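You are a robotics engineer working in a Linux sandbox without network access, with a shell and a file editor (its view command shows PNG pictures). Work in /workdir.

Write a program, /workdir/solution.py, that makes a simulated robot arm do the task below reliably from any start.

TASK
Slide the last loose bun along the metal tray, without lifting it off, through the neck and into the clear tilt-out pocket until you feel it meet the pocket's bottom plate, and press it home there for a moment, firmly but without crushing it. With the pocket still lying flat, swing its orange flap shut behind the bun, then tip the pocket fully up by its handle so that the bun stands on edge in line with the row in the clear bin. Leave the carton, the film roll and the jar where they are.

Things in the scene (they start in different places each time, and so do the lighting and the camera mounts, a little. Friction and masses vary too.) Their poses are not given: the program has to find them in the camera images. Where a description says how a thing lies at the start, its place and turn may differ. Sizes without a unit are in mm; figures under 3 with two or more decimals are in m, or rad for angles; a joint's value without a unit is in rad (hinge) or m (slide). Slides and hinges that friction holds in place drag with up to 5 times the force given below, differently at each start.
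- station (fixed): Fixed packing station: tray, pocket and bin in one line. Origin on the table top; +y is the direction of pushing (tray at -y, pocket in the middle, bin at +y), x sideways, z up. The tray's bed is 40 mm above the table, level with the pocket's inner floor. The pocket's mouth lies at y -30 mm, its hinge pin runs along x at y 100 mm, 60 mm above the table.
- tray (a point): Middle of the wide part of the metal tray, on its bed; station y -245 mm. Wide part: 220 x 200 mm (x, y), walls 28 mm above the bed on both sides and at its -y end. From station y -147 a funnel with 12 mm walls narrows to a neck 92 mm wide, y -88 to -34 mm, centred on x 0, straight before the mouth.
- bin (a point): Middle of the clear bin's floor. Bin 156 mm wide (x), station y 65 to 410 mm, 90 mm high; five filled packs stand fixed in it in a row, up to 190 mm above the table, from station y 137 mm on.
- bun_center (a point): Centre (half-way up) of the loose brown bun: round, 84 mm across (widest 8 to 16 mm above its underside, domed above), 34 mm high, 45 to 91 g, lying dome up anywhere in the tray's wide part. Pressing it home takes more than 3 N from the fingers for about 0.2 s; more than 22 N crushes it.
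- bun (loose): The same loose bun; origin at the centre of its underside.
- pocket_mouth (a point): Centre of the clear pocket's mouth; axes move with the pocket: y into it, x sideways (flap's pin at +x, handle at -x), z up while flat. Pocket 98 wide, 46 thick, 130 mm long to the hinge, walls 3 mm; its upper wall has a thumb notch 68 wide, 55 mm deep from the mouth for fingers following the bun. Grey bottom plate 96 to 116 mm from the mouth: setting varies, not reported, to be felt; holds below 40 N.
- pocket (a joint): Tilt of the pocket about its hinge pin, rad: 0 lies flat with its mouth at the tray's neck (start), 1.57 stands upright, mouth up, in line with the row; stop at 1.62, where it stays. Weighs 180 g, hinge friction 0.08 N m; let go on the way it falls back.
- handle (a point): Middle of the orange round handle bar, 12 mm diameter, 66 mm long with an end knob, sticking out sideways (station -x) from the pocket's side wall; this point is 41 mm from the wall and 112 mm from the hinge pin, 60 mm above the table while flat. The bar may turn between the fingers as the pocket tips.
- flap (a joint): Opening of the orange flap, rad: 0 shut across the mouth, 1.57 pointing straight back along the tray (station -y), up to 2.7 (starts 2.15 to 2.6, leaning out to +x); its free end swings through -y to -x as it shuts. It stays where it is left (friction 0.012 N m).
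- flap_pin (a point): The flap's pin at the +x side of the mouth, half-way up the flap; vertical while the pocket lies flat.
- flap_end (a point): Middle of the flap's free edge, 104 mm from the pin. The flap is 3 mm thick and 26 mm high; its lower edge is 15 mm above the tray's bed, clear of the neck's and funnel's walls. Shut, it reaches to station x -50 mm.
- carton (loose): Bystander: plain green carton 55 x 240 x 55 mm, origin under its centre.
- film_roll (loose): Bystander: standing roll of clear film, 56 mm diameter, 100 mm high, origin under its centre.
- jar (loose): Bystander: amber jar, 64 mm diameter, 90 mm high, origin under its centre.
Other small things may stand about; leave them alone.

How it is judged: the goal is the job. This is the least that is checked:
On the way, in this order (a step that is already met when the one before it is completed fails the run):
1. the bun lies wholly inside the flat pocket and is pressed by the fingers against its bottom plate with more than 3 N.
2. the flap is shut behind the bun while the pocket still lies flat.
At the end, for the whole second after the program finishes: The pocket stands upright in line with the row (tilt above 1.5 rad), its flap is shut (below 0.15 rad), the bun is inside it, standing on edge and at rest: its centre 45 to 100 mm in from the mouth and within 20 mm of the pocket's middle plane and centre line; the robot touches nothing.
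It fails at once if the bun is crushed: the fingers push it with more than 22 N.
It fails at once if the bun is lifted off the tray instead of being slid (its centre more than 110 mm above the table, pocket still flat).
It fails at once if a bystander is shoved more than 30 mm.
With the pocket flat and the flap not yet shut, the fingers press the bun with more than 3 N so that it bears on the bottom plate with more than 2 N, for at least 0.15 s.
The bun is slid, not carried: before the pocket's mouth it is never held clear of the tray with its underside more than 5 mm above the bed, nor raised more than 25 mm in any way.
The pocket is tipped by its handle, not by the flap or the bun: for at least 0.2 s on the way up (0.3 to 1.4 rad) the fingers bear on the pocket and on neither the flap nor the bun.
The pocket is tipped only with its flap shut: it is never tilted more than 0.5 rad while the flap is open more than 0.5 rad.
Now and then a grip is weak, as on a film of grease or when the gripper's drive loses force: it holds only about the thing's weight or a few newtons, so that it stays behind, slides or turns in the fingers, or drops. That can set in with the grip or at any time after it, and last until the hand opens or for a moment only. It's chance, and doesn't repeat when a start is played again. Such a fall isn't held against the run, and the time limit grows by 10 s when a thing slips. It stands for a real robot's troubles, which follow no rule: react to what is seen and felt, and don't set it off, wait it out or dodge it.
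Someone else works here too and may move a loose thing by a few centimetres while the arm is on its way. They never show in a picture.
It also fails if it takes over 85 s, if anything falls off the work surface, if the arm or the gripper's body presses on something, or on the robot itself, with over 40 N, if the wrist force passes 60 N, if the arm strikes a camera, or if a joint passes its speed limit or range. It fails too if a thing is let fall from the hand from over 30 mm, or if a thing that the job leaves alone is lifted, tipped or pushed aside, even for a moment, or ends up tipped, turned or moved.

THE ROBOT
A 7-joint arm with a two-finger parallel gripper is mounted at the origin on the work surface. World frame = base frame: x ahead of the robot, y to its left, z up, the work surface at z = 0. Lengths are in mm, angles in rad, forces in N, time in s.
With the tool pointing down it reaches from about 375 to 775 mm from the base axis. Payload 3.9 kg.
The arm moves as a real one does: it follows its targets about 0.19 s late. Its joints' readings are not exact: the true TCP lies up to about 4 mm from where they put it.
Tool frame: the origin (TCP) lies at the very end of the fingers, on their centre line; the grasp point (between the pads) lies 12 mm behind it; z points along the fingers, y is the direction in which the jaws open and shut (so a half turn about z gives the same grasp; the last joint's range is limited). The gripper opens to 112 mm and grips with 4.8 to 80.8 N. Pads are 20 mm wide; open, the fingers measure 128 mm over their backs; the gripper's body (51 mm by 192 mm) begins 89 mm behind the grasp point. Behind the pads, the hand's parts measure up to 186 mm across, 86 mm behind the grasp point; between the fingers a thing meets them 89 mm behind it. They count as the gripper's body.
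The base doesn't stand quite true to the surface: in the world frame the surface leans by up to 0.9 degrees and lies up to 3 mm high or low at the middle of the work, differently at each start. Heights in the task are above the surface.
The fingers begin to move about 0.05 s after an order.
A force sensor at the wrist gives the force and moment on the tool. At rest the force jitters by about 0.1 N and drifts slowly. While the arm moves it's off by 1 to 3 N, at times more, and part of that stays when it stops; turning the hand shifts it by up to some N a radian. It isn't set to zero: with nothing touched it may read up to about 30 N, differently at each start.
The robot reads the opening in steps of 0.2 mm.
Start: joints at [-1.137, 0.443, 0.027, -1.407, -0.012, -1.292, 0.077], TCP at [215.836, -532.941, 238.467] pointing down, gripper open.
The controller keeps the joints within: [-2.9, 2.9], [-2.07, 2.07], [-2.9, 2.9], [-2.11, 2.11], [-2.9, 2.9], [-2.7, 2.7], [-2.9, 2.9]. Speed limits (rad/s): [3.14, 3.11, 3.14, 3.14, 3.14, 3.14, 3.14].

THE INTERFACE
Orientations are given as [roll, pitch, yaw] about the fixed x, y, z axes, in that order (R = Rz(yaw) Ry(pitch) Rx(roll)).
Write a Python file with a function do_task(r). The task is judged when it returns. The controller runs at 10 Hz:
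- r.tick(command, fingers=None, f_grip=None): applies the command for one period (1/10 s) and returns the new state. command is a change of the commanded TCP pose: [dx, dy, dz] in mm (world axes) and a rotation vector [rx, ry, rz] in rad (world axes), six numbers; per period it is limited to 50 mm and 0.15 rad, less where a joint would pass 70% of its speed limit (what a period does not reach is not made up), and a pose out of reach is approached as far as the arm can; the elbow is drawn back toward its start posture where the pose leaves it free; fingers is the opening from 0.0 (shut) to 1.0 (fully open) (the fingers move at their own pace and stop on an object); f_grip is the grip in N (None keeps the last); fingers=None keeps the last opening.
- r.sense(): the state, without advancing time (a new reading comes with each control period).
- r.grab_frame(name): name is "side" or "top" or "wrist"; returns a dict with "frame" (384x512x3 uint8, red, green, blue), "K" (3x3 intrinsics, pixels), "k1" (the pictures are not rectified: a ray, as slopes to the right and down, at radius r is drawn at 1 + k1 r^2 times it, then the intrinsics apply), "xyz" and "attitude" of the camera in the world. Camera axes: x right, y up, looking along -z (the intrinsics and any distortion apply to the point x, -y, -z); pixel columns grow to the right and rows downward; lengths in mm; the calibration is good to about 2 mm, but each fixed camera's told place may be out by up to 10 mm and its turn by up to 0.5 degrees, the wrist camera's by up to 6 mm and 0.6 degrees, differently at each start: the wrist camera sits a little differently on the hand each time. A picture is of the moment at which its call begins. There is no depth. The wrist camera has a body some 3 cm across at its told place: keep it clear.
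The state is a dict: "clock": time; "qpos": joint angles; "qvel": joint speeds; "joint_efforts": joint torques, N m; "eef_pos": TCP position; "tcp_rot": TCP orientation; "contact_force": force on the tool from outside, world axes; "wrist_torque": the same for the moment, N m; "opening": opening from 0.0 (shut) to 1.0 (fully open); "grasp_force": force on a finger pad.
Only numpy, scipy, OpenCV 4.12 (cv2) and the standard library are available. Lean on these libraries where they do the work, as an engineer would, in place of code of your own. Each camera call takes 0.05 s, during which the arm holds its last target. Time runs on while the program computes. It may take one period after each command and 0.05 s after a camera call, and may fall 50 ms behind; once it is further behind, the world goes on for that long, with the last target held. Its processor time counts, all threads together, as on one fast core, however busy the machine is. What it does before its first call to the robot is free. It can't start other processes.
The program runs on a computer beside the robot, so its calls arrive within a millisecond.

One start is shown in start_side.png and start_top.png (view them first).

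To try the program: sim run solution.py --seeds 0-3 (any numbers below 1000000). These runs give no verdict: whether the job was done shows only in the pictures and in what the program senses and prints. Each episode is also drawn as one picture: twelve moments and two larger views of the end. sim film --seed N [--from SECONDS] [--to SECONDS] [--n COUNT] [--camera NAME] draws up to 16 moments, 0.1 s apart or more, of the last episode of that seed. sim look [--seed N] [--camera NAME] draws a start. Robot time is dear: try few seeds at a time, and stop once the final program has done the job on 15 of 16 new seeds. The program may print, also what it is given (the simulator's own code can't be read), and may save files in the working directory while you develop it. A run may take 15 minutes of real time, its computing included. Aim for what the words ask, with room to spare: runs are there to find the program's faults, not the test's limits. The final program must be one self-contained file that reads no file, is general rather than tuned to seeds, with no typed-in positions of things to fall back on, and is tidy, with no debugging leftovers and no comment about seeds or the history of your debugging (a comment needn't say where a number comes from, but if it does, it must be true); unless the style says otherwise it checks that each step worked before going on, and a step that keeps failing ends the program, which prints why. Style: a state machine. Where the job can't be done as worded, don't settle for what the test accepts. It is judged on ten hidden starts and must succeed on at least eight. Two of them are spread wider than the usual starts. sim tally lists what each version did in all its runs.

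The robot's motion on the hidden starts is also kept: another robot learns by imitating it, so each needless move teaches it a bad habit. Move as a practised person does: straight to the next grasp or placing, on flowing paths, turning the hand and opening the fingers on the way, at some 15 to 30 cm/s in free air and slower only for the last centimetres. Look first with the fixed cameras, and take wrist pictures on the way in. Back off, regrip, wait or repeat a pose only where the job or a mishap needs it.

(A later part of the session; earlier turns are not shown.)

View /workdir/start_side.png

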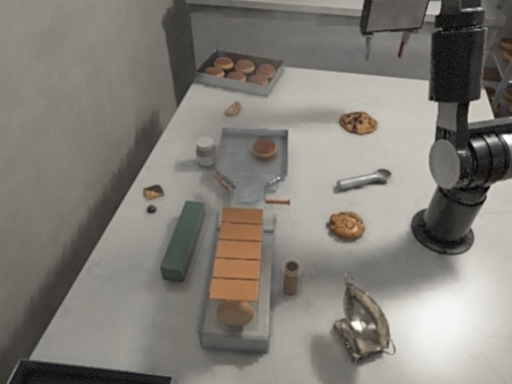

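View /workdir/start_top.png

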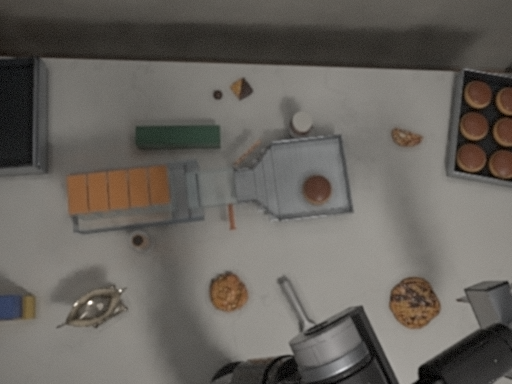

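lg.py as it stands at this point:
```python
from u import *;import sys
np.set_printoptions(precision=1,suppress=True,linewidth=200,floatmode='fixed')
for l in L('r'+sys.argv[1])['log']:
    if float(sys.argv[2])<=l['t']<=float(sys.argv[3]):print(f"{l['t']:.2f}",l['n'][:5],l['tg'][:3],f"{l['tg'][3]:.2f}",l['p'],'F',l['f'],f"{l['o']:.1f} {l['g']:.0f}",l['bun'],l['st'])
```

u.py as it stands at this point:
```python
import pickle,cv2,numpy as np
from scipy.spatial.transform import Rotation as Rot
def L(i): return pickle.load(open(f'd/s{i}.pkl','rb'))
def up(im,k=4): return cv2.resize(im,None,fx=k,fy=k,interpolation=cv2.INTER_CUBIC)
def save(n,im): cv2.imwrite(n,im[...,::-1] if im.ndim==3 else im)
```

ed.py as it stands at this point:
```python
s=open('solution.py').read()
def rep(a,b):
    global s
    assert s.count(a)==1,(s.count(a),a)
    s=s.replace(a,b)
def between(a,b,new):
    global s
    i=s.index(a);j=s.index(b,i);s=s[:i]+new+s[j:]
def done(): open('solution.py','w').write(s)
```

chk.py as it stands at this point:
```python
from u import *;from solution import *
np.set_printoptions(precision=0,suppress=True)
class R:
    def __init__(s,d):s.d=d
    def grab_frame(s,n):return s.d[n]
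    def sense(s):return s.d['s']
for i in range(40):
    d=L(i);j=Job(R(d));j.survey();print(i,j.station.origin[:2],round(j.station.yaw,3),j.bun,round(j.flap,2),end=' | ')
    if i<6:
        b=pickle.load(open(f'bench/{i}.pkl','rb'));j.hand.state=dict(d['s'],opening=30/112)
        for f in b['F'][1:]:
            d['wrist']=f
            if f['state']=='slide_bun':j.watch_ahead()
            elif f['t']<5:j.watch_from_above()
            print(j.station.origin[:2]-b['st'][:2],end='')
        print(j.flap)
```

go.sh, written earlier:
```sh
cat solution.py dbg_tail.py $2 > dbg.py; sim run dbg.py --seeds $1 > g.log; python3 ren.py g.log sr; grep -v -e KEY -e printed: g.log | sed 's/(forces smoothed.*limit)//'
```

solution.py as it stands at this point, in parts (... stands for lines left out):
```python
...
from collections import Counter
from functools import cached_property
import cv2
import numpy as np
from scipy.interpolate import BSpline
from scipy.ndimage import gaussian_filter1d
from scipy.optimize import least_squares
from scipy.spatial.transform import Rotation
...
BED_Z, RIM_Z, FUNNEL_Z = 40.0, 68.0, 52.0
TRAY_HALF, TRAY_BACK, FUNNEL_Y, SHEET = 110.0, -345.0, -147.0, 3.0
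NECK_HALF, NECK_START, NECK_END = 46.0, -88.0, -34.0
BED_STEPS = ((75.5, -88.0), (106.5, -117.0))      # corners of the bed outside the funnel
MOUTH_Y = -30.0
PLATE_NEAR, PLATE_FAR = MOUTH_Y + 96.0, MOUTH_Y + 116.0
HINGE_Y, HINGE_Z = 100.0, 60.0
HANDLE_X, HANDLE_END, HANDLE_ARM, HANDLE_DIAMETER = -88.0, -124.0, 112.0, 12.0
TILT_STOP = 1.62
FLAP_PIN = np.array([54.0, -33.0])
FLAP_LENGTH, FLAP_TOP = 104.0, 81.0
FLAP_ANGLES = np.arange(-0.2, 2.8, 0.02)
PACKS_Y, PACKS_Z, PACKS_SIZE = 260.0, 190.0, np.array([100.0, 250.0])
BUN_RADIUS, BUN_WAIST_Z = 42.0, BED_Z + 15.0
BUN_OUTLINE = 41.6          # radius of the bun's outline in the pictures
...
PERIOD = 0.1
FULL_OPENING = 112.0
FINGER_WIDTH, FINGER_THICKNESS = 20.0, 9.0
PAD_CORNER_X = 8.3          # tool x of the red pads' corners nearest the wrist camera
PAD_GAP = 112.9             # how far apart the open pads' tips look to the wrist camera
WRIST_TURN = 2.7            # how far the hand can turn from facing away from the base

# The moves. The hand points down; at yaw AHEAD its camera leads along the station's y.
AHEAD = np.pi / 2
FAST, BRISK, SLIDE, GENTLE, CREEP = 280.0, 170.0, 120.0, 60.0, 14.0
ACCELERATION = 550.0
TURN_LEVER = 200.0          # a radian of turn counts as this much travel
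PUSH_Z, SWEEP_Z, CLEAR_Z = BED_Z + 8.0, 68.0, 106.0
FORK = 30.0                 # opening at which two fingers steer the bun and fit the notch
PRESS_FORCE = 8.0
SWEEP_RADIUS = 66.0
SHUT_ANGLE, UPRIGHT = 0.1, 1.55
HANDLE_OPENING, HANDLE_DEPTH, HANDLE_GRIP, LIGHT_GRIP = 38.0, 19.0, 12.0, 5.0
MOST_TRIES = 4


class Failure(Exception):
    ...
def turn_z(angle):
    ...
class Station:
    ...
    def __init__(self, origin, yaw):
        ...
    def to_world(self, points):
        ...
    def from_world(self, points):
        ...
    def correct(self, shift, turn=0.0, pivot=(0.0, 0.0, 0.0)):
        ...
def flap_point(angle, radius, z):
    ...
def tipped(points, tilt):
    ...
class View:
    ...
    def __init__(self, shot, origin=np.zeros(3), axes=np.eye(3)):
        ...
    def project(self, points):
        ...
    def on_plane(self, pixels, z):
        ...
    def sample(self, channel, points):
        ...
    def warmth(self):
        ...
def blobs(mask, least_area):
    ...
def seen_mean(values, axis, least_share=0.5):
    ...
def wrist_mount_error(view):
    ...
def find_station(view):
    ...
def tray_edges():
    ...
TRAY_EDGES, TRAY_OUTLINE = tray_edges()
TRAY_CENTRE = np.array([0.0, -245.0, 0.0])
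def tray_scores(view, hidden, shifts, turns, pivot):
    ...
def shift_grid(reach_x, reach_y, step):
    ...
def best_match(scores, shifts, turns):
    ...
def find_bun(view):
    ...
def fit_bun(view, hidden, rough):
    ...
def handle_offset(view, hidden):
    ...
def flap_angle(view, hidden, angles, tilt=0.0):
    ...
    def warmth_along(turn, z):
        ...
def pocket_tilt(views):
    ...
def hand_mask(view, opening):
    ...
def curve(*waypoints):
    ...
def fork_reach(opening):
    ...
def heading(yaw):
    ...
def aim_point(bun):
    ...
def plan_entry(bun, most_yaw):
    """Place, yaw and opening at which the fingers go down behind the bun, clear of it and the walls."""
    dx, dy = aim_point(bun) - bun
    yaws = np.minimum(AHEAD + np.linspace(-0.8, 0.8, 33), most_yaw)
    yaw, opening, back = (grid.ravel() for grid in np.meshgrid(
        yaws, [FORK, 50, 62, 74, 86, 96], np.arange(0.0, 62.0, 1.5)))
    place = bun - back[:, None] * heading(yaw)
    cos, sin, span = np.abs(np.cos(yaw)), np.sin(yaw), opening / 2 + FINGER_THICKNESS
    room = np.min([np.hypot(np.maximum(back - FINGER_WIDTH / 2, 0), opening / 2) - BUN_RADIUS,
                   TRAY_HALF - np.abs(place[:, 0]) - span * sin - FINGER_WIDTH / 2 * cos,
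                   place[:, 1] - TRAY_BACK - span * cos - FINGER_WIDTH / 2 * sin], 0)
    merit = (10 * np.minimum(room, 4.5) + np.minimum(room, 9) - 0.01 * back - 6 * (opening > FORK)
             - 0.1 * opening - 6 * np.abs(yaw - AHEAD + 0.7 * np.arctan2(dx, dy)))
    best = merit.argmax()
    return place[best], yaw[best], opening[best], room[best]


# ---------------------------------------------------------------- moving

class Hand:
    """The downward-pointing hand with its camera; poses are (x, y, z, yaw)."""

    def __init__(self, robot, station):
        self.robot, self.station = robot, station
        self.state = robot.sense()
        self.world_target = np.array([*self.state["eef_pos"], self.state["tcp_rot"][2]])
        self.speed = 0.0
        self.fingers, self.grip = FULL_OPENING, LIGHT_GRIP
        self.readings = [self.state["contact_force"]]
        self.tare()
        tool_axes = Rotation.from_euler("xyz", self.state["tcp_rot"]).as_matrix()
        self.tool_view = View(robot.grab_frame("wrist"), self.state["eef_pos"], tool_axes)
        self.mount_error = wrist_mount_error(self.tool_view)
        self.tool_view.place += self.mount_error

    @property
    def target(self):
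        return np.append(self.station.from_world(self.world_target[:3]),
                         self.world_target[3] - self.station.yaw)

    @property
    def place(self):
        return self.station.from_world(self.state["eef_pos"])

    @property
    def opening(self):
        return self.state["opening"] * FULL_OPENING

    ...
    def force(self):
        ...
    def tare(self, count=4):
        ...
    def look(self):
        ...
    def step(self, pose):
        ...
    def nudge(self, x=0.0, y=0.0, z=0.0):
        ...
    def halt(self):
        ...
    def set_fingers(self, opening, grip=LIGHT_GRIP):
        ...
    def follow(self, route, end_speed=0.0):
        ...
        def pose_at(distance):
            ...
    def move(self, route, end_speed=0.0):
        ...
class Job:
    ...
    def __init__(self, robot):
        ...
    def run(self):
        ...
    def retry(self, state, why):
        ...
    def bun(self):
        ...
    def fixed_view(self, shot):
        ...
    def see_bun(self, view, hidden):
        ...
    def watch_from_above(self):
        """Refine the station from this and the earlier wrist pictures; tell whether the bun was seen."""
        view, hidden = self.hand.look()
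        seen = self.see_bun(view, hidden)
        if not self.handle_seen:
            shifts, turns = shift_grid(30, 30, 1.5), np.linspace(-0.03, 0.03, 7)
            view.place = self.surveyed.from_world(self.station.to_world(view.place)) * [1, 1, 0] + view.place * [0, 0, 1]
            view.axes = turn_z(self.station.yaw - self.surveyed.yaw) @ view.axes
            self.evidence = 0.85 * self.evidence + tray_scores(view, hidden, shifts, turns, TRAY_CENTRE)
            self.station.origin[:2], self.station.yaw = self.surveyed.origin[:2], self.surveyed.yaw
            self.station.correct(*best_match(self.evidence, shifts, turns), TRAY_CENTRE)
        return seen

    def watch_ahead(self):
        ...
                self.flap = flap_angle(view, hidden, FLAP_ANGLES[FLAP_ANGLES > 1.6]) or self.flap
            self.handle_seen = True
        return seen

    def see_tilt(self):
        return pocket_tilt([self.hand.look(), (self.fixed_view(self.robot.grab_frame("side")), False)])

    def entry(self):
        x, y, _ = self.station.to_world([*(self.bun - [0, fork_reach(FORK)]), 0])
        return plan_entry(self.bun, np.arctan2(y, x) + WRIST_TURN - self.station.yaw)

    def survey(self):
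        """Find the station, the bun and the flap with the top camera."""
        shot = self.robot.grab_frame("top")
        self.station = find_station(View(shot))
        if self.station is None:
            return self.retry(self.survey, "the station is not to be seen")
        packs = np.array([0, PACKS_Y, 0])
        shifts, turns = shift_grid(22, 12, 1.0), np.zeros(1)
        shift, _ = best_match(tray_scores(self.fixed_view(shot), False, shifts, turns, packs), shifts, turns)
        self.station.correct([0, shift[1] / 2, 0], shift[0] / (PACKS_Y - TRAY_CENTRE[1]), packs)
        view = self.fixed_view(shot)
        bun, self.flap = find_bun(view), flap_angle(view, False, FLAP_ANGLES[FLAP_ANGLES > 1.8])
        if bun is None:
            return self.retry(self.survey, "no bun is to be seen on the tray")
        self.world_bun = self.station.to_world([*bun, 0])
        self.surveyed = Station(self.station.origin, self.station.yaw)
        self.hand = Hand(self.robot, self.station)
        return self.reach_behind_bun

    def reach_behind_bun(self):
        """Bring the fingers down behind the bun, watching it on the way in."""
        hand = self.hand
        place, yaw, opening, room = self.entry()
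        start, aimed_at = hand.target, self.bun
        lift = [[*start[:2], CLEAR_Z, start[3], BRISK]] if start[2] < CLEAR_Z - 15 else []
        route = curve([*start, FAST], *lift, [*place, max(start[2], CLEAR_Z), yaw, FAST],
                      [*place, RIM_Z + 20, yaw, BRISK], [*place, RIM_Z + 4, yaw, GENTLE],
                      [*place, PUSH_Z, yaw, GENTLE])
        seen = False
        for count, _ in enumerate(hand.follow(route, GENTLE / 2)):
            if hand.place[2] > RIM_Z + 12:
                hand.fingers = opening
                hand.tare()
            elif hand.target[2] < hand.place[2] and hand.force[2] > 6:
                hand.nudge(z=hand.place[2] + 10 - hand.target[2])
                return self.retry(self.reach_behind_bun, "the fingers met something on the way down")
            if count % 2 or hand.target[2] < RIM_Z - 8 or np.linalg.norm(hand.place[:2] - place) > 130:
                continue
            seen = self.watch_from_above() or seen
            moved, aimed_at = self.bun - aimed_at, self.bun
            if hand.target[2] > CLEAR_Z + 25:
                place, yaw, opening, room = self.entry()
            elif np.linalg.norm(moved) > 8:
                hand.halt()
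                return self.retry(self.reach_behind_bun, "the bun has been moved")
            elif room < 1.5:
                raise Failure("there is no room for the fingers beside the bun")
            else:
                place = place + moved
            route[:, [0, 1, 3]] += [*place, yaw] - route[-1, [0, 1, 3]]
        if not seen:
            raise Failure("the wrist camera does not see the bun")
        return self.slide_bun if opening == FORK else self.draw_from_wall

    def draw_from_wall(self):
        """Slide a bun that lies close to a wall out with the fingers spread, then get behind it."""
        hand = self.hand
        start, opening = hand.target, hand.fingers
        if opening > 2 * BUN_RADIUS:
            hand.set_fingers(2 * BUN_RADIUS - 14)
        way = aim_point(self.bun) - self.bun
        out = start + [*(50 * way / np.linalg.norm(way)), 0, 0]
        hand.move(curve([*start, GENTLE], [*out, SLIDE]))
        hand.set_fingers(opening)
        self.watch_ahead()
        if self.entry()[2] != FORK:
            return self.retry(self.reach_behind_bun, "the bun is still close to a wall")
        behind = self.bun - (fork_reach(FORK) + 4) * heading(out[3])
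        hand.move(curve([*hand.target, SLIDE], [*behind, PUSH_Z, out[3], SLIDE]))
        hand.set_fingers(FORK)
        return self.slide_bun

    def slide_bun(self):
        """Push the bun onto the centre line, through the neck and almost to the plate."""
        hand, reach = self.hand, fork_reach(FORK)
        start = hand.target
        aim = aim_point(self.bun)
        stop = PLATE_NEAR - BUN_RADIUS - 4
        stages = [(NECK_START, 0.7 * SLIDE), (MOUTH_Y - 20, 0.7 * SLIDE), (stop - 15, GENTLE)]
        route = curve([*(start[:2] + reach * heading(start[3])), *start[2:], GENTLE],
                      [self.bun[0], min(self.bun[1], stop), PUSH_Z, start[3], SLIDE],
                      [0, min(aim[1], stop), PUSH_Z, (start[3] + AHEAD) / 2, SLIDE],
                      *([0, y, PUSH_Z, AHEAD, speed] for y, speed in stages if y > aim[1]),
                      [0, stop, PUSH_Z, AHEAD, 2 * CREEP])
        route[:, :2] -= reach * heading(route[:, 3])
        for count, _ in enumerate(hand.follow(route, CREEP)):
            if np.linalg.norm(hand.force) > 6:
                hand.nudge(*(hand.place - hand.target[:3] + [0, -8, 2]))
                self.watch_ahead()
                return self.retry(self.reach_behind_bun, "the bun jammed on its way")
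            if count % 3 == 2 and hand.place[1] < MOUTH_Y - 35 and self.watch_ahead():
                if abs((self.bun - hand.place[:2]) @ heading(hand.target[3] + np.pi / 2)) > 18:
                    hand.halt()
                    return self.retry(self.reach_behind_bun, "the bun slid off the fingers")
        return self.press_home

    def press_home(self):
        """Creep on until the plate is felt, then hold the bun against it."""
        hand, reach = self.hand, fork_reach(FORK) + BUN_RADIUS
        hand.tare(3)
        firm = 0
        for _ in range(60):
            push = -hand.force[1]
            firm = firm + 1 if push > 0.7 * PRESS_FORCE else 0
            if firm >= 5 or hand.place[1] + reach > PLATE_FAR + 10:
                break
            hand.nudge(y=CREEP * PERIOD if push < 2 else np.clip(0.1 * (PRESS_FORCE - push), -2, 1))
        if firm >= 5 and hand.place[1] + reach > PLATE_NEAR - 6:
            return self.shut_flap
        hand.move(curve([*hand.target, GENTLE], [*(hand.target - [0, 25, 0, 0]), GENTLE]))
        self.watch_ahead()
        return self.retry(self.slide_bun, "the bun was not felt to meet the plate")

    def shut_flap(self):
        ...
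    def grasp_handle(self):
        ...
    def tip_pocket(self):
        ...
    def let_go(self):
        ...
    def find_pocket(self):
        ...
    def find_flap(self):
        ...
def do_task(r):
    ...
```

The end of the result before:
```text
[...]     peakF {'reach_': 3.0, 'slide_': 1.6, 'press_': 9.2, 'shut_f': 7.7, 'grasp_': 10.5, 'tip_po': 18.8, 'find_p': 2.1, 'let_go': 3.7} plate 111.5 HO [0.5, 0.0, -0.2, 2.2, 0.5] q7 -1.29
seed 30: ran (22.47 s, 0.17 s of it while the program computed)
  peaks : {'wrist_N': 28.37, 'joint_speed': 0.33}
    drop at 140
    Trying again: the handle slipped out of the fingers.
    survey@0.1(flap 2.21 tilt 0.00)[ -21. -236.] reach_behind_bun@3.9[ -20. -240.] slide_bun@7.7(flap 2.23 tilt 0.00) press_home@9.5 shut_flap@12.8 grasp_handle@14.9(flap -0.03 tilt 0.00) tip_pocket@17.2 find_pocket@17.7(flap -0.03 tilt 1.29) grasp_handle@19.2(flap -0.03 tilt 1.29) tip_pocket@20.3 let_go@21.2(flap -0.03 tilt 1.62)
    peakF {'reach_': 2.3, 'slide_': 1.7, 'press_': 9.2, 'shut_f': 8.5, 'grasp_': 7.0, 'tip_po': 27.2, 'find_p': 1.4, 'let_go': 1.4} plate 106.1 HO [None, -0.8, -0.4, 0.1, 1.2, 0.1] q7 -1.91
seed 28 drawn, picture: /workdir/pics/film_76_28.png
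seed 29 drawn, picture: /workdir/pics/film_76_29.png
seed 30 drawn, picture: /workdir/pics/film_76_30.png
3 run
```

```bash
cd /workdir; python3 lg.py 8 15.8 18.3|cut -c1-105; python3 lg.py 11 14.3 17.8|cut -c1-105; python3 - <<'E'
from u import *
R=[]
for i in (7,8):
    F=[f['frame'] for f in L(f'r{i}')['F'] if f['state']=='slide_bun'];R.append(np.hstack([F[k] for k in (0,2,3,4)]))
F=L('r11')['F'];k=[f['state'] for f in F].index('draw_from_wall');R.append(np.hstack([F[k+j]['frame'] for j in (-1,0,1,5)]))
save('z.png',np.vstack(R))
for i in (28,30):
    l=L(f'r{i}')['log'];m=min(l,key=lambda x:x['q'][3]);print(m['q'],np.hypot(*m['w'][:2]),m['w'])
E
```

View /workdir/z.png

```text
15.80 reach [  73.6 -303.8   63.2] 1.72 [  73.8 -304.2   76.5] F [ 0.0 -1.1  0.1] 30.1 0 [  64.6 -244.5] 
15.95 reach [  73.6 -303.8   56.8] 1.72 [  73.6 -304.0   66.6] F [ 0.0 -0.9 -0.1] 30.1 0 [  64.5 -244.5] 
16.05 reach [  73.5 -303.8   50.8] 1.72 [  73.8 -304.0   61.6] F [-0.3 -0.6 -0.0] 30.1 0 [  64.5 -244.5] 
16.15 reach [  73.5 -303.8   48.0] 1.72 [  73.7 -304.0   56.1] F [-0.1 -0.6 -0.5] 30.1 0 [  64.5 -244.5] 
16.25 slide [  71.6 -298.2   48.0] 1.72 [  73.4 -303.8   51.3] F [-0.3 -1.1  0.1] 30.1 0 [  64.5 -244.5] 
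16.35 slide [  67.8 -290.8   48.0] 1.72 [  72.2 -301.2   47.6] F [ 0.4 -0.9  0.3] 30.1 0 [  64.5 -244.5] 
16.45 slide [  62.8 -282.5   48.0] 1.71 [  68.6 -294.9   42.4] F [-0.1 -0.5 -1.4] 30.1 0 [  64.5 -244.5] 
16.60 slide [  56.9 -273.5   47.8] 1.70 [  63.6 -285.3   43.6] F [-0.4 -0.9 -0.2] 30.1 0 [  64.4 -244.2] 
16.70 slide [  50.5 -264.2   47.9] 1.70 [  60.6 -279.0   45.6] F [ 0.0 -0.5  0.0] 30.1 0 [  64.4 -244.2] 
16.80 slide [  43.6 -254.5   47.9] 1.69 [  55.4 -271.2   46.5] F [-0.2 -0.6  0.6] 30.1 0 [  64.4 -244.2] 
16.95 slide [  36.8 -244.8   47.8] 1.68 [  47.1 -258.8   46.9] F [ 0.1 -0.2  0.2] 30.1 0 [  53.7 -222.0] 
17.05 slide [  29.9 -235.0   47.9] 1.67 [  42.0 -251.6   47.0] F [ 0.5 -0.6  0.6] 30.1 0 [  53.7 -222.0] 
17.15 slide [  23.4 -225.0   48.0] 1.67 [  35.6 -242.8   47.0] F [-0.1 -0.4 -0.1] 30.1 0 [  53.7 -222.0] 
17.30 slide [  17.5 -214.8   48.0] 1.66 [  26.8 -229.8   47.5] F [-0.4 -0.8 -0.1] 30.1 0 [  39.0 -192.1] 
17.40 slide [  12.2 -204.5   48.0] 1.65 [  22.2 -222.2   47.6] F [ 0.9 -0.1 -0.0] 30.1 0 [  39.0 -192.1] 
17.50 slide [   7.8 -194.1   48.0] 1.64 [  16.8 -213.0   47.6] F [-0.9 -2.2 -0.4] 30.1 0 [  39.0 -192.1] 
17.65 slide [   4.2 -183.7   48.0] 1.63 [  10.0 -199.1   48.2] F [-0.3 -0.8  1.0] 30.1 0 [  27.5 -161.0] 
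17.75 slide [   2.2 -173.4   48.0] 1.61 [   7.2 -191.3   48.2] F [-0.4 -0.4 -0.5] 30.1 0 [  27.5 -161.0] 
17.85 slide [   1.5 -163.5   48.0] 1.60 [   4.4 -182.0   48.0] F [-0.2 -0.4 -0.2] 30.1 0 [  27.5 -161.0] 
18.00 slide [   4.1 -182.0   48.1] 1.60 [   2.1 -169.1   48.3] F [-0.8  0.8 -0.1] 30.1 0 [  21.8 -130.1] 
18.10 reach [   4.2 -182.0   53.6] 1.60 [   3.2 -170.0   49.3] F [-0.5  0.4 -0.1] 30.1 0 [  21.8 -130.1] 
18.20 reach [   4.7 -182.1   64.6] 1.61 [   6.0 -175.4   53.7] F [ 0.1 -1.6  0.1] 30.1 0 [  21.8 -130.1] 
18.30 reach [   6.7 -182.2   81.0] 1.63 [   5.0 -178.6   57.5] F [ 0.3 -1.1 -0.0] 30.1 0 [  21.8 -130.1] 
14.35 reach [ -45.6 -326.5   54.5] 1.57 [ -45.1 -326.9   67.0] F [-0.2  0.3 -0.8] 95.9 0 [ -45.6 -304.0] 
14.45 reach [ -45.6 -326.5   49.5] 1.57 [ -45.1 -327.4   60.8] F [ 0.0  0.1 -0.1] 95.9 0 [ -45.6 -304.0] 
14.55 reach [ -45.6 -326.5   48.0] 1.57 [ -45.4 -327.7   55.0] F [ 0.4 -1.1 -0.3] 95.9 0 [ -45.6 -304.0] 
14.65 draw_ [ -45.6 -326.5   48.0] 1.57 [ -45.6 -327.2   50.9] F [ 0.1  0.2 -0.1] 93.3 0 [ -45.6 -304.0] 
14.75 draw_ [ -45.6 -326.5   48.0] 1.57 [ -46.1 -326.9   48.9] F [ 0.2  0.3 -0.2] 82.4 0 [ -45.6 -304.0] 
14.85 draw_ [ -45.6 -326.5   48.0] 1.57 [ -46.4 -326.7   48.3] F [1.3 0.0 6.8] 76.2 5 [ -45.6 -304.0] [58
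14.95 draw_ [ -45.6 -326.5   48.0] 1.57 [ -47.0 -326.7   48.1] F [ 1.8 -0.2  8.6] 76.2 5 [ -45.6 -304.0] 
15.05 draw_ [ -43.8 -321.3   48.0] 1.57 [ -47.2 -326.7   48.1] F [ 0.9 -1.4  7.8] 76.2 5 [ -45.6 -304.0] 
15.15 draw_ [ -41.6 -315.0   48.0] 1.57 [ -46.8 -325.5   48.1] F [-0.9 -2.4  9.4] 76.2 5 [ -45.6 -304.0] 
15.25 draw_ [ -39.1 -307.9   48.0] 1.57 [ -45.0 -321.2   48.0] F [-1.0 -1.9  8.5] 76.2 5 [ -45.6 -304.0] 
15.35 draw_ [ -36.3 -300.0   48.0] 1.57 [ -42.4 -315.2   48.0] F [-1.2 -1.7  8.3] 76.2 5 [ -45.6 -304.0] 
15.45 draw_ [ -33.2 -291.1   48.0] 1.57 [ -39.4 -308.1   47.9] F [-0.6 -2.8  7.9] 76.2 5 [ -45.6 -304.0] 
15.55 draw_ [ -30.7 -284.1   48.0] 1.57 [ -36.4 -300.1   48.0] F [-0.3 -1.5  7.6] 76.2 5 [ -45.6 -304.0] 
15.65 draw_ [ -29.4 -280.6   48.0] 1.57 [ -33.6 -292.3   48.0] F [ 0.4 -0.9  8.8] 76.2 5 [ -45.6 -304.0] 
15.75 draw_ [ -29.0 -279.4   48.0] 1.57 [ -31.5 -286.3   47.9] F [-0.4 -2.3  8.9] 76.2 5 [ -45.6 -304.0] 
15.85 draw_ [ -29.0 -279.4   48.0] 1.57 [ -30.6 -282.3   47.5] F [-0.0 -0.4  0.5] 78.9 0 [ -45.6 -304.0] 
15.95 draw_ [ -29.0 -279.4   48.0] 1.57 [ -30.5 -280.1   47.1] F [ 0.5  0.1 -0.3] 89.7 0 [ -45.6 -304.0] 
16.05 draw_ [ -29.0 -279.4   48.0] 1.57 [ -29.8 -279.8   47.4] F [ 0.2  0.1 -0.1] 95.2 0 [ -45.6 -304.0] 
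16.20 draw_ [ -29.4 -284.9   47.9] 1.57 [ -29.4 -279.9   47.7] F [ 0.3  0.0 -0.2] 95.9 0 [ -30.8 -259.8] 
16.30 draw_ [ -30.0 -295.8   47.9] 1.57 [ -29.2 -281.2   47.9] F [ 0.3 -0.5 -0.2] 95.9 0 [ -30.8 -259.8] 
16.40 draw_ [ -30.4 -305.1   48.0] 1.57 [ -29.0 -285.2   48.1] F [ 0.5  1.1 -0.6] 95.9 0 [ -30.8 -259.8] 
16.50 draw_ [ -30.7 -310.5   48.0] 1.57 [ -29.4 -294.5   48.2] F [-0.2 -0.6  0.0] 95.9 0 [ -30.8 -259.8] 
16.60 draw_ [ -30.8 -313.0   48.0] 1.57 [ -30.1 -303.5   48.2] F [ 0.0 -0.5 -0.1] 95.9 0 [ -30.8 -259.8] 
16.70 draw_ [ -30.8 -313.0   48.0] 1.57 [ -30.5 -309.3   48.2] F [-0.3 -0.5  0.3] 93.3 0 [ -30.8 -259.8] 
16.80 draw_ [ -30.8 -313.0   48.0] 1.57 [ -30.7 -311.9   48.2] F [ 0.1 -0.6 -0.6] 82.4 0 [ -30.8 -259.8] 
16.90 draw_ [ -30.8 -313.0   48.0] 1.57 [ -30.8 -313.1   48.2] F [ 0.2  0.3 -0.1] 70.1 0 [ -30.8 -259.8] 
17.00 draw_ [ -30.8 -313.0   48.0] 1.57 [ -31.0 -314.4   48.3] F [ 0.3  0.1 -0.5] 57.8 0 [ -30.8 -259.8] 
17.10 draw_ [ -30.8 -313.0   48.0] 1.57 [ -31.2 -315.7   48.3] F [ 0.0 -0.8 -0.4] 45.2 0 [ -30.8 -259.8] 
17.20 draw_ [ -30.8 -313.0   48.0] 1.57 [ -31.3 -315.8   48.3] F [ 0.1 -0.8 -0.4] 33.4 0 [ -30.8 -259.8] 
17.30 draw_ [ -30.8 -313.0   48.0] 1.57 [ -31.0 -314.9   48.3] F [-0.0 -0.4 -0.4] 30.3 0 [ -30.8 -259.8] 
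17.40 slide [ -29.7 -307.6   48.0] 1.57 [ -30.9 -314.0   48.3] F [-0.0 -0.7 -0.3] 30.1 0 [ -30.8 -259.8] 
17.50 slide [ -27.5 -299.1   48.0] 1.57 [ -30.4 -311.4   48.3] F [ 0.2 -0.9 -0.2] 30.1 0 [ -30.8 -259.8] 
17.60 slide [ -24.7 -289.2   48.0] 1.57 [ -28.9 -305.7   48.3] F [ 0.7 -0.3 -0.2] 30.1 0 [ -30.8 -259.8] 
17.75 slide [ -21.4 -278.4   47.8] 1.57 [ -25.4 -293.6   47.9] F [ 0.7 -0.6  0.5] 30.1 0 [ -30.1 -257.9] 
[ 0.21441955  0.47949005 -0.2462412  -2.00588306  0.18315569 -0.67621225
  0.04732203] 427.2982856972698 [426.34664019 -28.50205884  44.3240788 ]
[ 0.03225185  0.485912   -0.23189406 -1.99976901  0.17423496 -0.67437799
 -0.36608906] 431.18592204796306 [ 419.14925439 -101.16917474   42.05932604]
```

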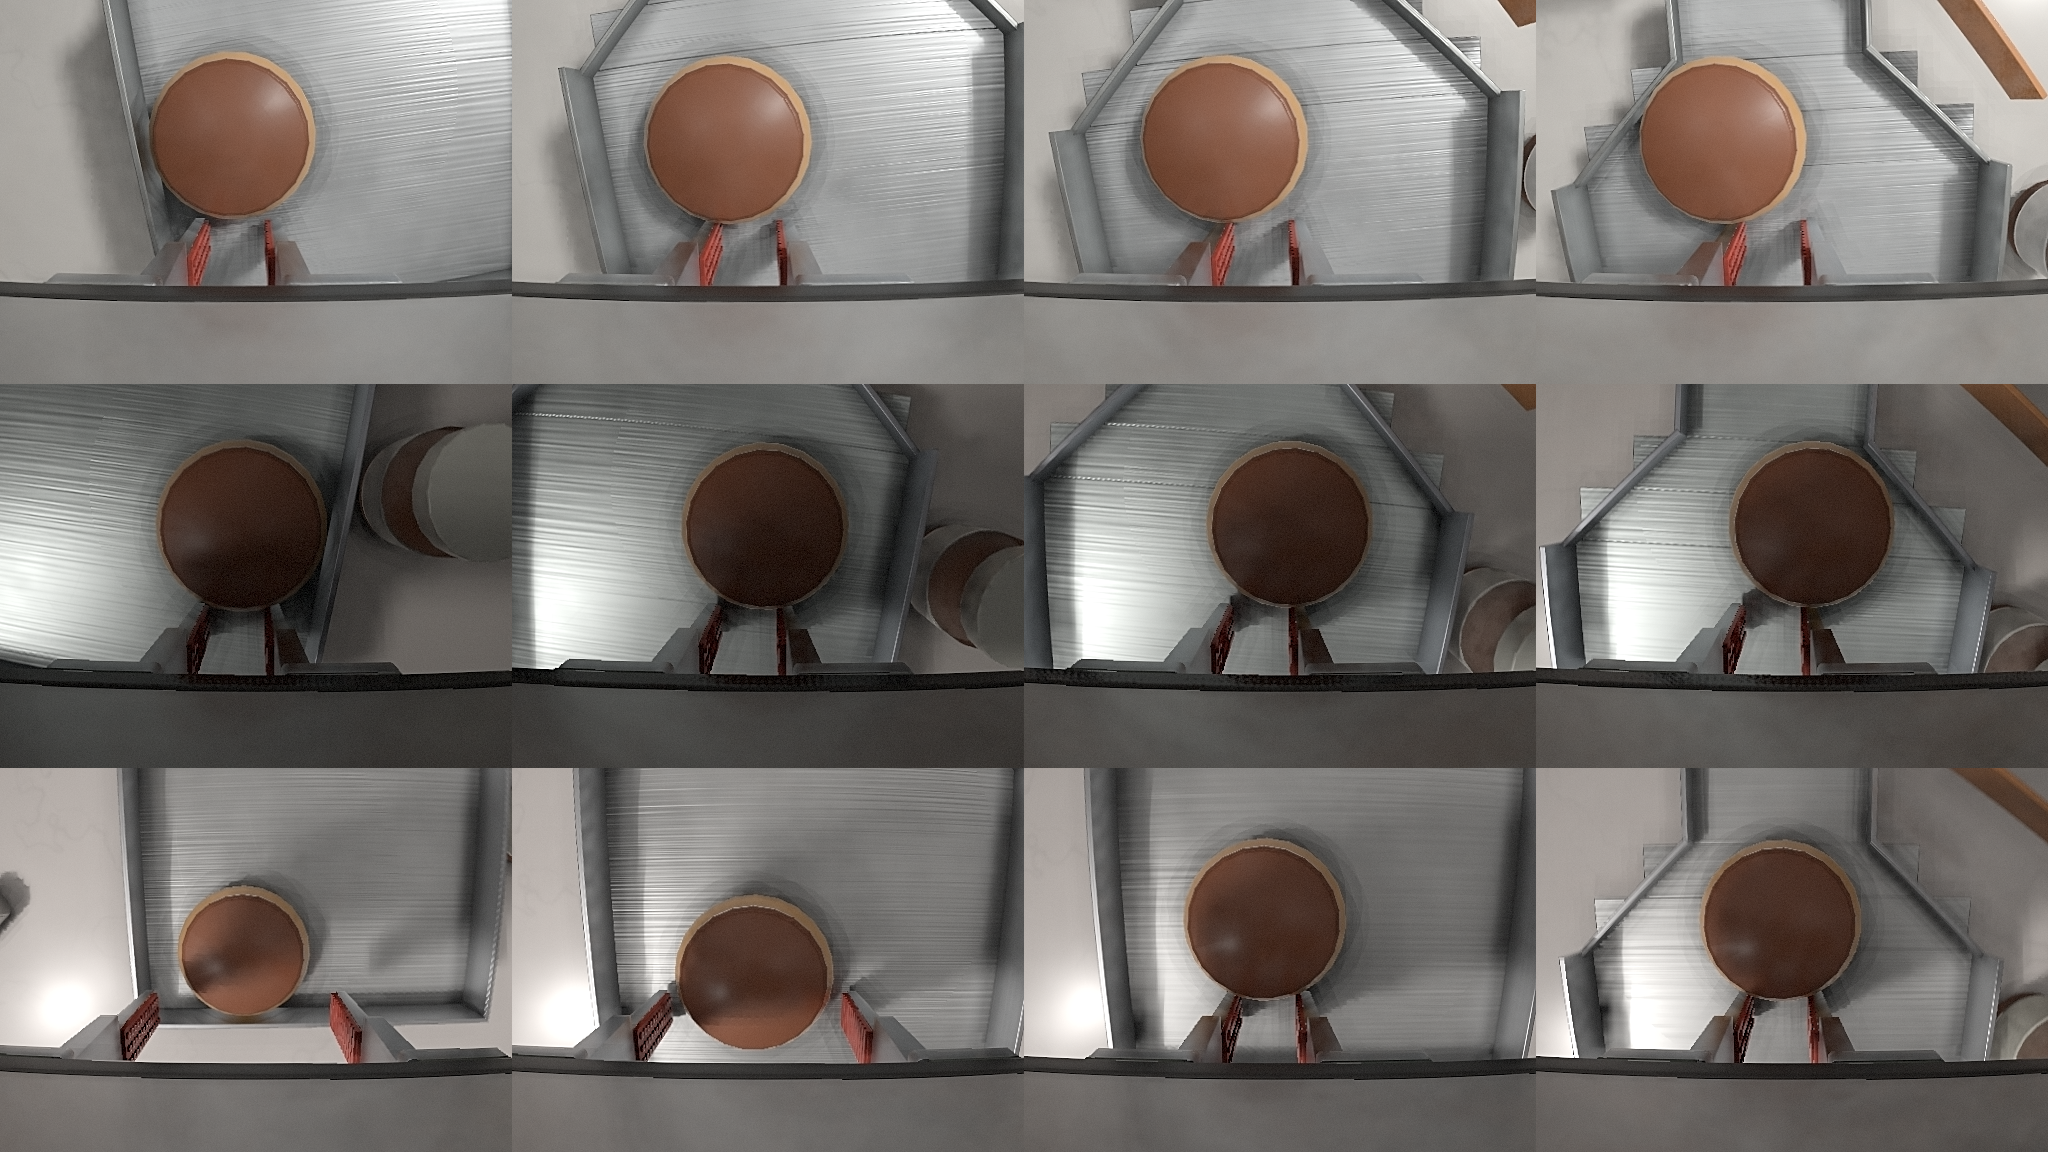

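```bash
cd /workdir; python3 - <<'E'
from ed import *
rep("shift_grid(30, 30, 1.5), np.linspace(-0.03, 0.03, 7)","shift_grid(28, 28, 1.75), np.linspace(-0.028, 0.028, 5)")
rep("BED_Z + 8.0, 68.0","BED_Z + 9.0, 68.0")
rep("[*place, PUSH_Z, yaw, GENTLE])","[*place, PUSH_Z + 3, yaw, GENTLE])")
between("    def entry(self)","    def survey",'''    @property
    def most_yaw(self):
        """The furthest the hand can turn while it is behind the bun."""
        x, y, _ = self.station.to_world([*(self.bun - [0, fork_reach(FORK)]), 0])
        return np.arctan2(y, x) + WRIST_TURN - self.station.yaw

''')
import ed
ed.s=ed.s.replace("self.entry()","plan_entry(self.bun, self.most_yaw)")
rep('''

# ---------------------------------------------------------------- moving''','''

def plan_push(start, bun, most_yaw):
    """Route of the hand that steers the bun onto the centre line and to just short of the plate."""
    reach, aim = fork_reach(FORK), aim_point(bun)
    stop = PLATE_NEAR - BUN_RADIUS - 4
    stages = [(NECK_START, 0.7 * SLIDE), (MOUTH_Y - 20, 0.7 * SLIDE), (stop - 15, GENTLE)]
    route = curve([*(start[:2] + reach * heading(start[3])), start[2], 0, GENTLE],
                  [bun[0], min(bun[1], stop - 2), PUSH_Z + 1, 0, SLIDE],
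                  [0, min(aim[1], stop - 1), PUSH_Z, 0, SLIDE],
                  *([0, y, PUSH_Z, 0, speed] for y, speed in stages if y > aim[1]),
                  [0, stop, PUSH_Z, 0, 2 * CREEP])
    x, y = route[:, 0], route[:, 1]
    # The hand faces the way the bun goes, as far as the walls and the wrist allow.
    half_width = np.interp(y - reach, [FUNNEL_Y, NECK_START], [TRAY_HALF, FORK])
    room = (half_width - np.abs(x) - FORK / 2 - FINGER_THICKNESS - 5) / (reach + FINGER_WIDTH / 2)
    most = np.arcsin(np.clip(room, 0, 0.7))
    yaw = np.minimum(AHEAD - np.clip(STEERING * np.arctan2(np.gradient(x), np.gradient(y)), -most, most), most_yaw)
    settled = np.argmax(y > min(y[0] + 35, stop - 1))
    yaw[:settled] = np.interp(y[:settled], y[[0, settled]], [start[3], yaw[settled]])
    route[:, 3] = gaussian_filter1d(yaw, 6, mode="nearest")
    route[:, :2] -= reach * heading(route[:, 3])
    return route


# ---------------------------------------------------------------- moving''')
rep("AHEAD + 0.7 * np.arctan2","AHEAD + STEERING * np.arctan2")
rep("PRESS_FORCE = 8.0\n","STEERING = 0.75             # share of the bun's course by which the hand turns\nPRESS_FORCE = 8.0\n")
between("        hand, reach = self.hand, fork_reach(FORK)\n","        return self.press_home",'''        hand = self.hand
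        for count, _ in enumerate(hand.follow(plan_push(hand.target, self.bun, self.most_yaw), CREEP)):
            mishap = None
            if np.linalg.norm(hand.force) > 6:
                mishap = "the bun jammed on its way"
            elif count % 3 == 2 and hand.place[1] < MOUTH_Y - 35 and self.watch_ahead():
                if abs((self.bun - hand.place[:2]) @ heading(hand.yaw + np.pi / 2)) > FORK / 2 + 2:
                    mishap = "the bun slid off the fingers"
            if mishap:
                hand.halt()
                back = hand.target - [*(8 * heading(hand.yaw)), 0, 0]
                hand.move(curve([*hand.target, GENTLE], [*back, GENTLE]))
                self.watch_ahead()
                return self.retry(self.reach_behind_bun, mishap)
''')
rep('''    @property
    def opening(self)''','''    @property
    def yaw(self):
        return self.state["tcp_rot"][2] - self.station.yaw

    @property
    def opening(self)''')
rep("""            view.place = self.surveyed.from_world(self.station.to_world(view.place)) * [1, 1, 0] + view.place * [0, 0, 1]
""","""            view.place[:2] = self.surveyed.from_world(self.station.to_world(view.place))[:2]
""")
done()
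E
sed -i 's/lim=(75.*/lim=70/' h_slip.py
cat > h_mix.py <<'E'

_sb=Job.see_bun;_sv=Job.survey;_fp=Hand.follow;_S={'cut':1,'fake':1}
def see_bun(self,v,h):
    ok=_sb(self,v,h)
    if self.hand.place[2]<125:_S['fake']=0
    if ok and _S['fake']:self.world_bun=self.world_bun+[20,22,0]
    return ok
Job.see_bun=see_bun
def follow(self,route,end_speed=0.):
    if _S['cut'] and abs(route[-1,2]-SWEEP_Z)<.1:_S['cut']=0;route=route[:-12].copy();route[-10:,3]=0
    return _fp(self,route,end_speed)
Hand.follow=follow
E
python3 chk.py >/dev/null && { sh go.sh 7-8 h_wall.py; sh go.sh 24-26 h_slip.py; sh go.sh 18 h_mix.py;  sh go.sh 35 h_mix.py; }
```

```text
seed 7: ran (32.1 s)
  peaks : {'wrist_N': 16.25, 'joint_speed': 0.31}
    survey@11.7(flap 2.26 tilt 0.00)[ -67. -241.] reach_behind_bun@15.2[ -66. -244.] slide_bun@19.5(flap 2.26 tilt 0.00) press_home@22.0 shut_flap@25.3 grasp_handle@27.4(flap -0.01 tilt 0.00) tip_pocket@29.9 let_go@30.8(flap -0.01 tilt 1.60)
    peakF {'reach_': 1.9, 'slide_': 1.8, 'press_': 9.5, 'shut_f': 8.0, 'grasp_': 3.9, 'tip_po': 17.4, 'let_go': 1.5} plate 115.9 HO [0.1, -0.4, -0.4, 2.8, -0.2] q7 -1.75
seed 8: ran (32.85 s)
  peaks : {'wrist_N': 13.32, 'joint_speed': 0.31}
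    survey@12.2(flap 2.52 tilt 0.00)[  61. -243.] reach_behind_bun@16.1[  65. -245.] slide_bun@20.4(flap 2.58 tilt 0.00) press_home@22.8 shut_flap@26.1 grasp_handle@28.1(flap -0.02 tilt 0.00) tip_pocket@30.6 let_go@31.6(flap -0.02 tilt 1.62)
    peakF {'reach_': 2.4, 'slide_': 2.3, 'press_': 8.4, 'shut_f': 7.9, 'grasp_': 5.7, 'tip_po': 14.4, 'let_go': 1.2} plate 115.6 HO [0.0, 0.0, 0.0, 1.4, 0.0] q7 -2.3
seed 7 drawn, picture: /workdir/pics/film_78_7.png
seed 8 drawn, picture: /workdir/pics/film_78_8.png
2 run
seed 24: ran (22.97 s, 0.17 s of it while the program computed)
  peaks : {'wrist_N': 21.6, 'joint_speed': 0.27}
    drop at 70
    Trying again: the handle slipped out of the fingers.
    survey@0.2(flap 2.47 tilt 0.00)[ -39. -183.] reach_behind_bun@3.5[ -37. -192.] slide_bun@7.0(flap 2.46 tilt 0.00) press_home@9.0 shut_flap@12.3 grasp_handle@14.4(flap -0.01 tilt 0.00) tip_pocket@15.9 find_pocket@16.5(flap -0.01 tilt 0.32) grasp_handle@18.6(flap -0.01 tilt 0.32) tip_pocket@20.7 let_go@21.6(flap -0.01 tilt 1.61)
    peakF {'reach_': 2.2, 'slide_': 1.3, 'press_': 8.8, 'shut_f': 7.6, 'grasp_': 5.8, 'tip_po': 20.2, 'find_p': 1.5, 'let_go': 1.6} plate 109.8 HO [-1.5, -0.8, -0.4, 2.5, -0.2] q7 -1.51
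seed 25: ran (24.36 s, 0.21 s of it while the program computed)
  peaks : {'wrist_N': 17.96, 'joint_speed': 0.31}
    drop at 70
    Trying again: the handle slipped out of the fingers.
    survey@0.1(flap 2.33 tilt 0.00)[ -19. -225.] reach_behind_bun@3.8[ -19. -228.] slide_bun@7.4(flap 2.35 tilt 0.00) press_home@9.9 shut_flap@13.2 grasp_handle@15.3(flap -0.01 tilt 0.00) tip_pocket@16.8 find_pocket@17.4(flap -0.01 tilt 0.00) grasp_handle@19.7(flap 0.01 tilt 0.00) tip_pocket@22.2 let_go@23.1(flap 0.01 tilt 1.63)
    peakF {'reach_': 3.2, 'slide_': 1.6, 'press_': 8.9, 'shut_f': 7.7, 'grasp_': 9.8, 'tip_po': 17.2, 'find_p': 1.2, 'let_go': 1.4} plate 116.9 HO [-1.0, -0.1, -0.2, 2.1, 0.0, 0.2, -0.2] q7 -1.69
seed 26: ran (23.5 s)
  peaks : {'wrist_N': 26.2, 'joint_speed': 0.31}
    drop at 70
    Trying again: the handle slipped out of the fingers.
    survey@0.1(flap 2.25 tilt 0.00)[  22. -266.] reach_behind_bun@3.9[  24. -268.] slide_bun@7.8(flap 2.3 tilt 0.00) press_home@9.1 shut_flap@12.4 grasp_handle@14.5(flap -0.03 tilt 0.00) tip_pocket@16.0 find_pocket@16.6(flap -0.03 tilt 0.00) grasp_handle@18.9(flap -0.01 tilt 0.00) tip_pocket@21.3 let_go@22.2(flap -0.01 tilt 1.63)
    peakF {'reach_': 2.2, 'slide_': 2.8, 'press_': 9.4, 'shut_f': 8.0, 'grasp_': 14.7, 'tip_po': 25.7, 'find_p': 1.5, 'let_go': 1.5} plate 99.9 HO [1.0, 0.1, -0.2, 1.1, -0.4, -0.9, -0.4] q7 -2.1
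seed 24 drawn, picture: /workdir/pics/film_81_24.png
seed 25 drawn, picture: /workdir/pics/film_81_25.png
seed 26 drawn, picture: /workdir/pics/film_81_26.png
3 run
seed 18: ran (25.6 s, 0.1 s of it while the program computed)
  peaks : {'wrist_N': 19.96, 'joint_speed': 0.29}
    Trying again: the bun has been moved.
    Trying again: the flap is not seen to be shut.
    survey@0.1(flap 2.18 tilt 0.00)[  23. -282.] reach_behind_bun@3.2[  27. -287.] reach_behind_bun@4.5[  26. -284.] draw_from_wall@7.1 slide_bun@10.8(flap 2.23 tilt 0.00) press_home@12.5 shut_flap@15.6 grasp_handle@16.6(flap 0.28 tilt 0.00) find_flap@17.7 shut_flap@19.0 grasp_handle@21.1(flap -0.02 tilt 0.00) tip_pocket@23.4 let_go@24.3(flap -0.02 tilt 1.61)
    peakF {'reach_': 2.8, 'draw_f': 1.6, 'slide_': 1.6, 'press_': 9.4, 'shut_f': 7.6, 'grasp_': 3.6, 'find_f': 2.2, 'tip_po': 19.6, 'let_go': 2.4} plate 105.2 HO [None, 2.4, 0.0, 1.4, -0.2, -0.1] q7 -1.88
seed 18 drawn, picture: /workdir/pics/film_82_18.png
1 run
seed 35: ran (24.75 s, 0.05 s of it while the program computed)
  peaks : {'wrist_N': 25.12, 'joint_speed': 0.33}
    Trying again: the bun has been moved.
    Trying again: the flap is not seen to be shut.
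    survey@0.1(flap 2.43 tilt 0.00)[  31. -274.] reach_behind_bun@3.5[  33. -275.] reach_behind_bun@4.8[  33. -274.] slide_bun@8.8(flap 2.49 tilt 0.00) press_home@11.3 shut_flap@14.6 grasp_handle@15.6(flap 0.34 tilt 0.00) find_flap@16.6 shut_flap@18.1 grasp_handle@20.1(flap -0.02 tilt 0.00) tip_pocket@22.6 let_go@23.4(flap -0.02 tilt 1.63)
    peakF {'reach_': 2.3, 'slide_': 1.9, 'press_': 9.5, 'shut_f': 8.7, 'grasp_': 10.3, 'find_f': 2.2, 'tip_po': 22.4, 'let_go': 3.3} plate 116.8 HO [None, 0.6, -0.2, -0.4, 2.9, -0.1, -0.4] q7 -2.35
seed 35 drawn, picture: /workdir/pics/film_83_35.png
1 run
```

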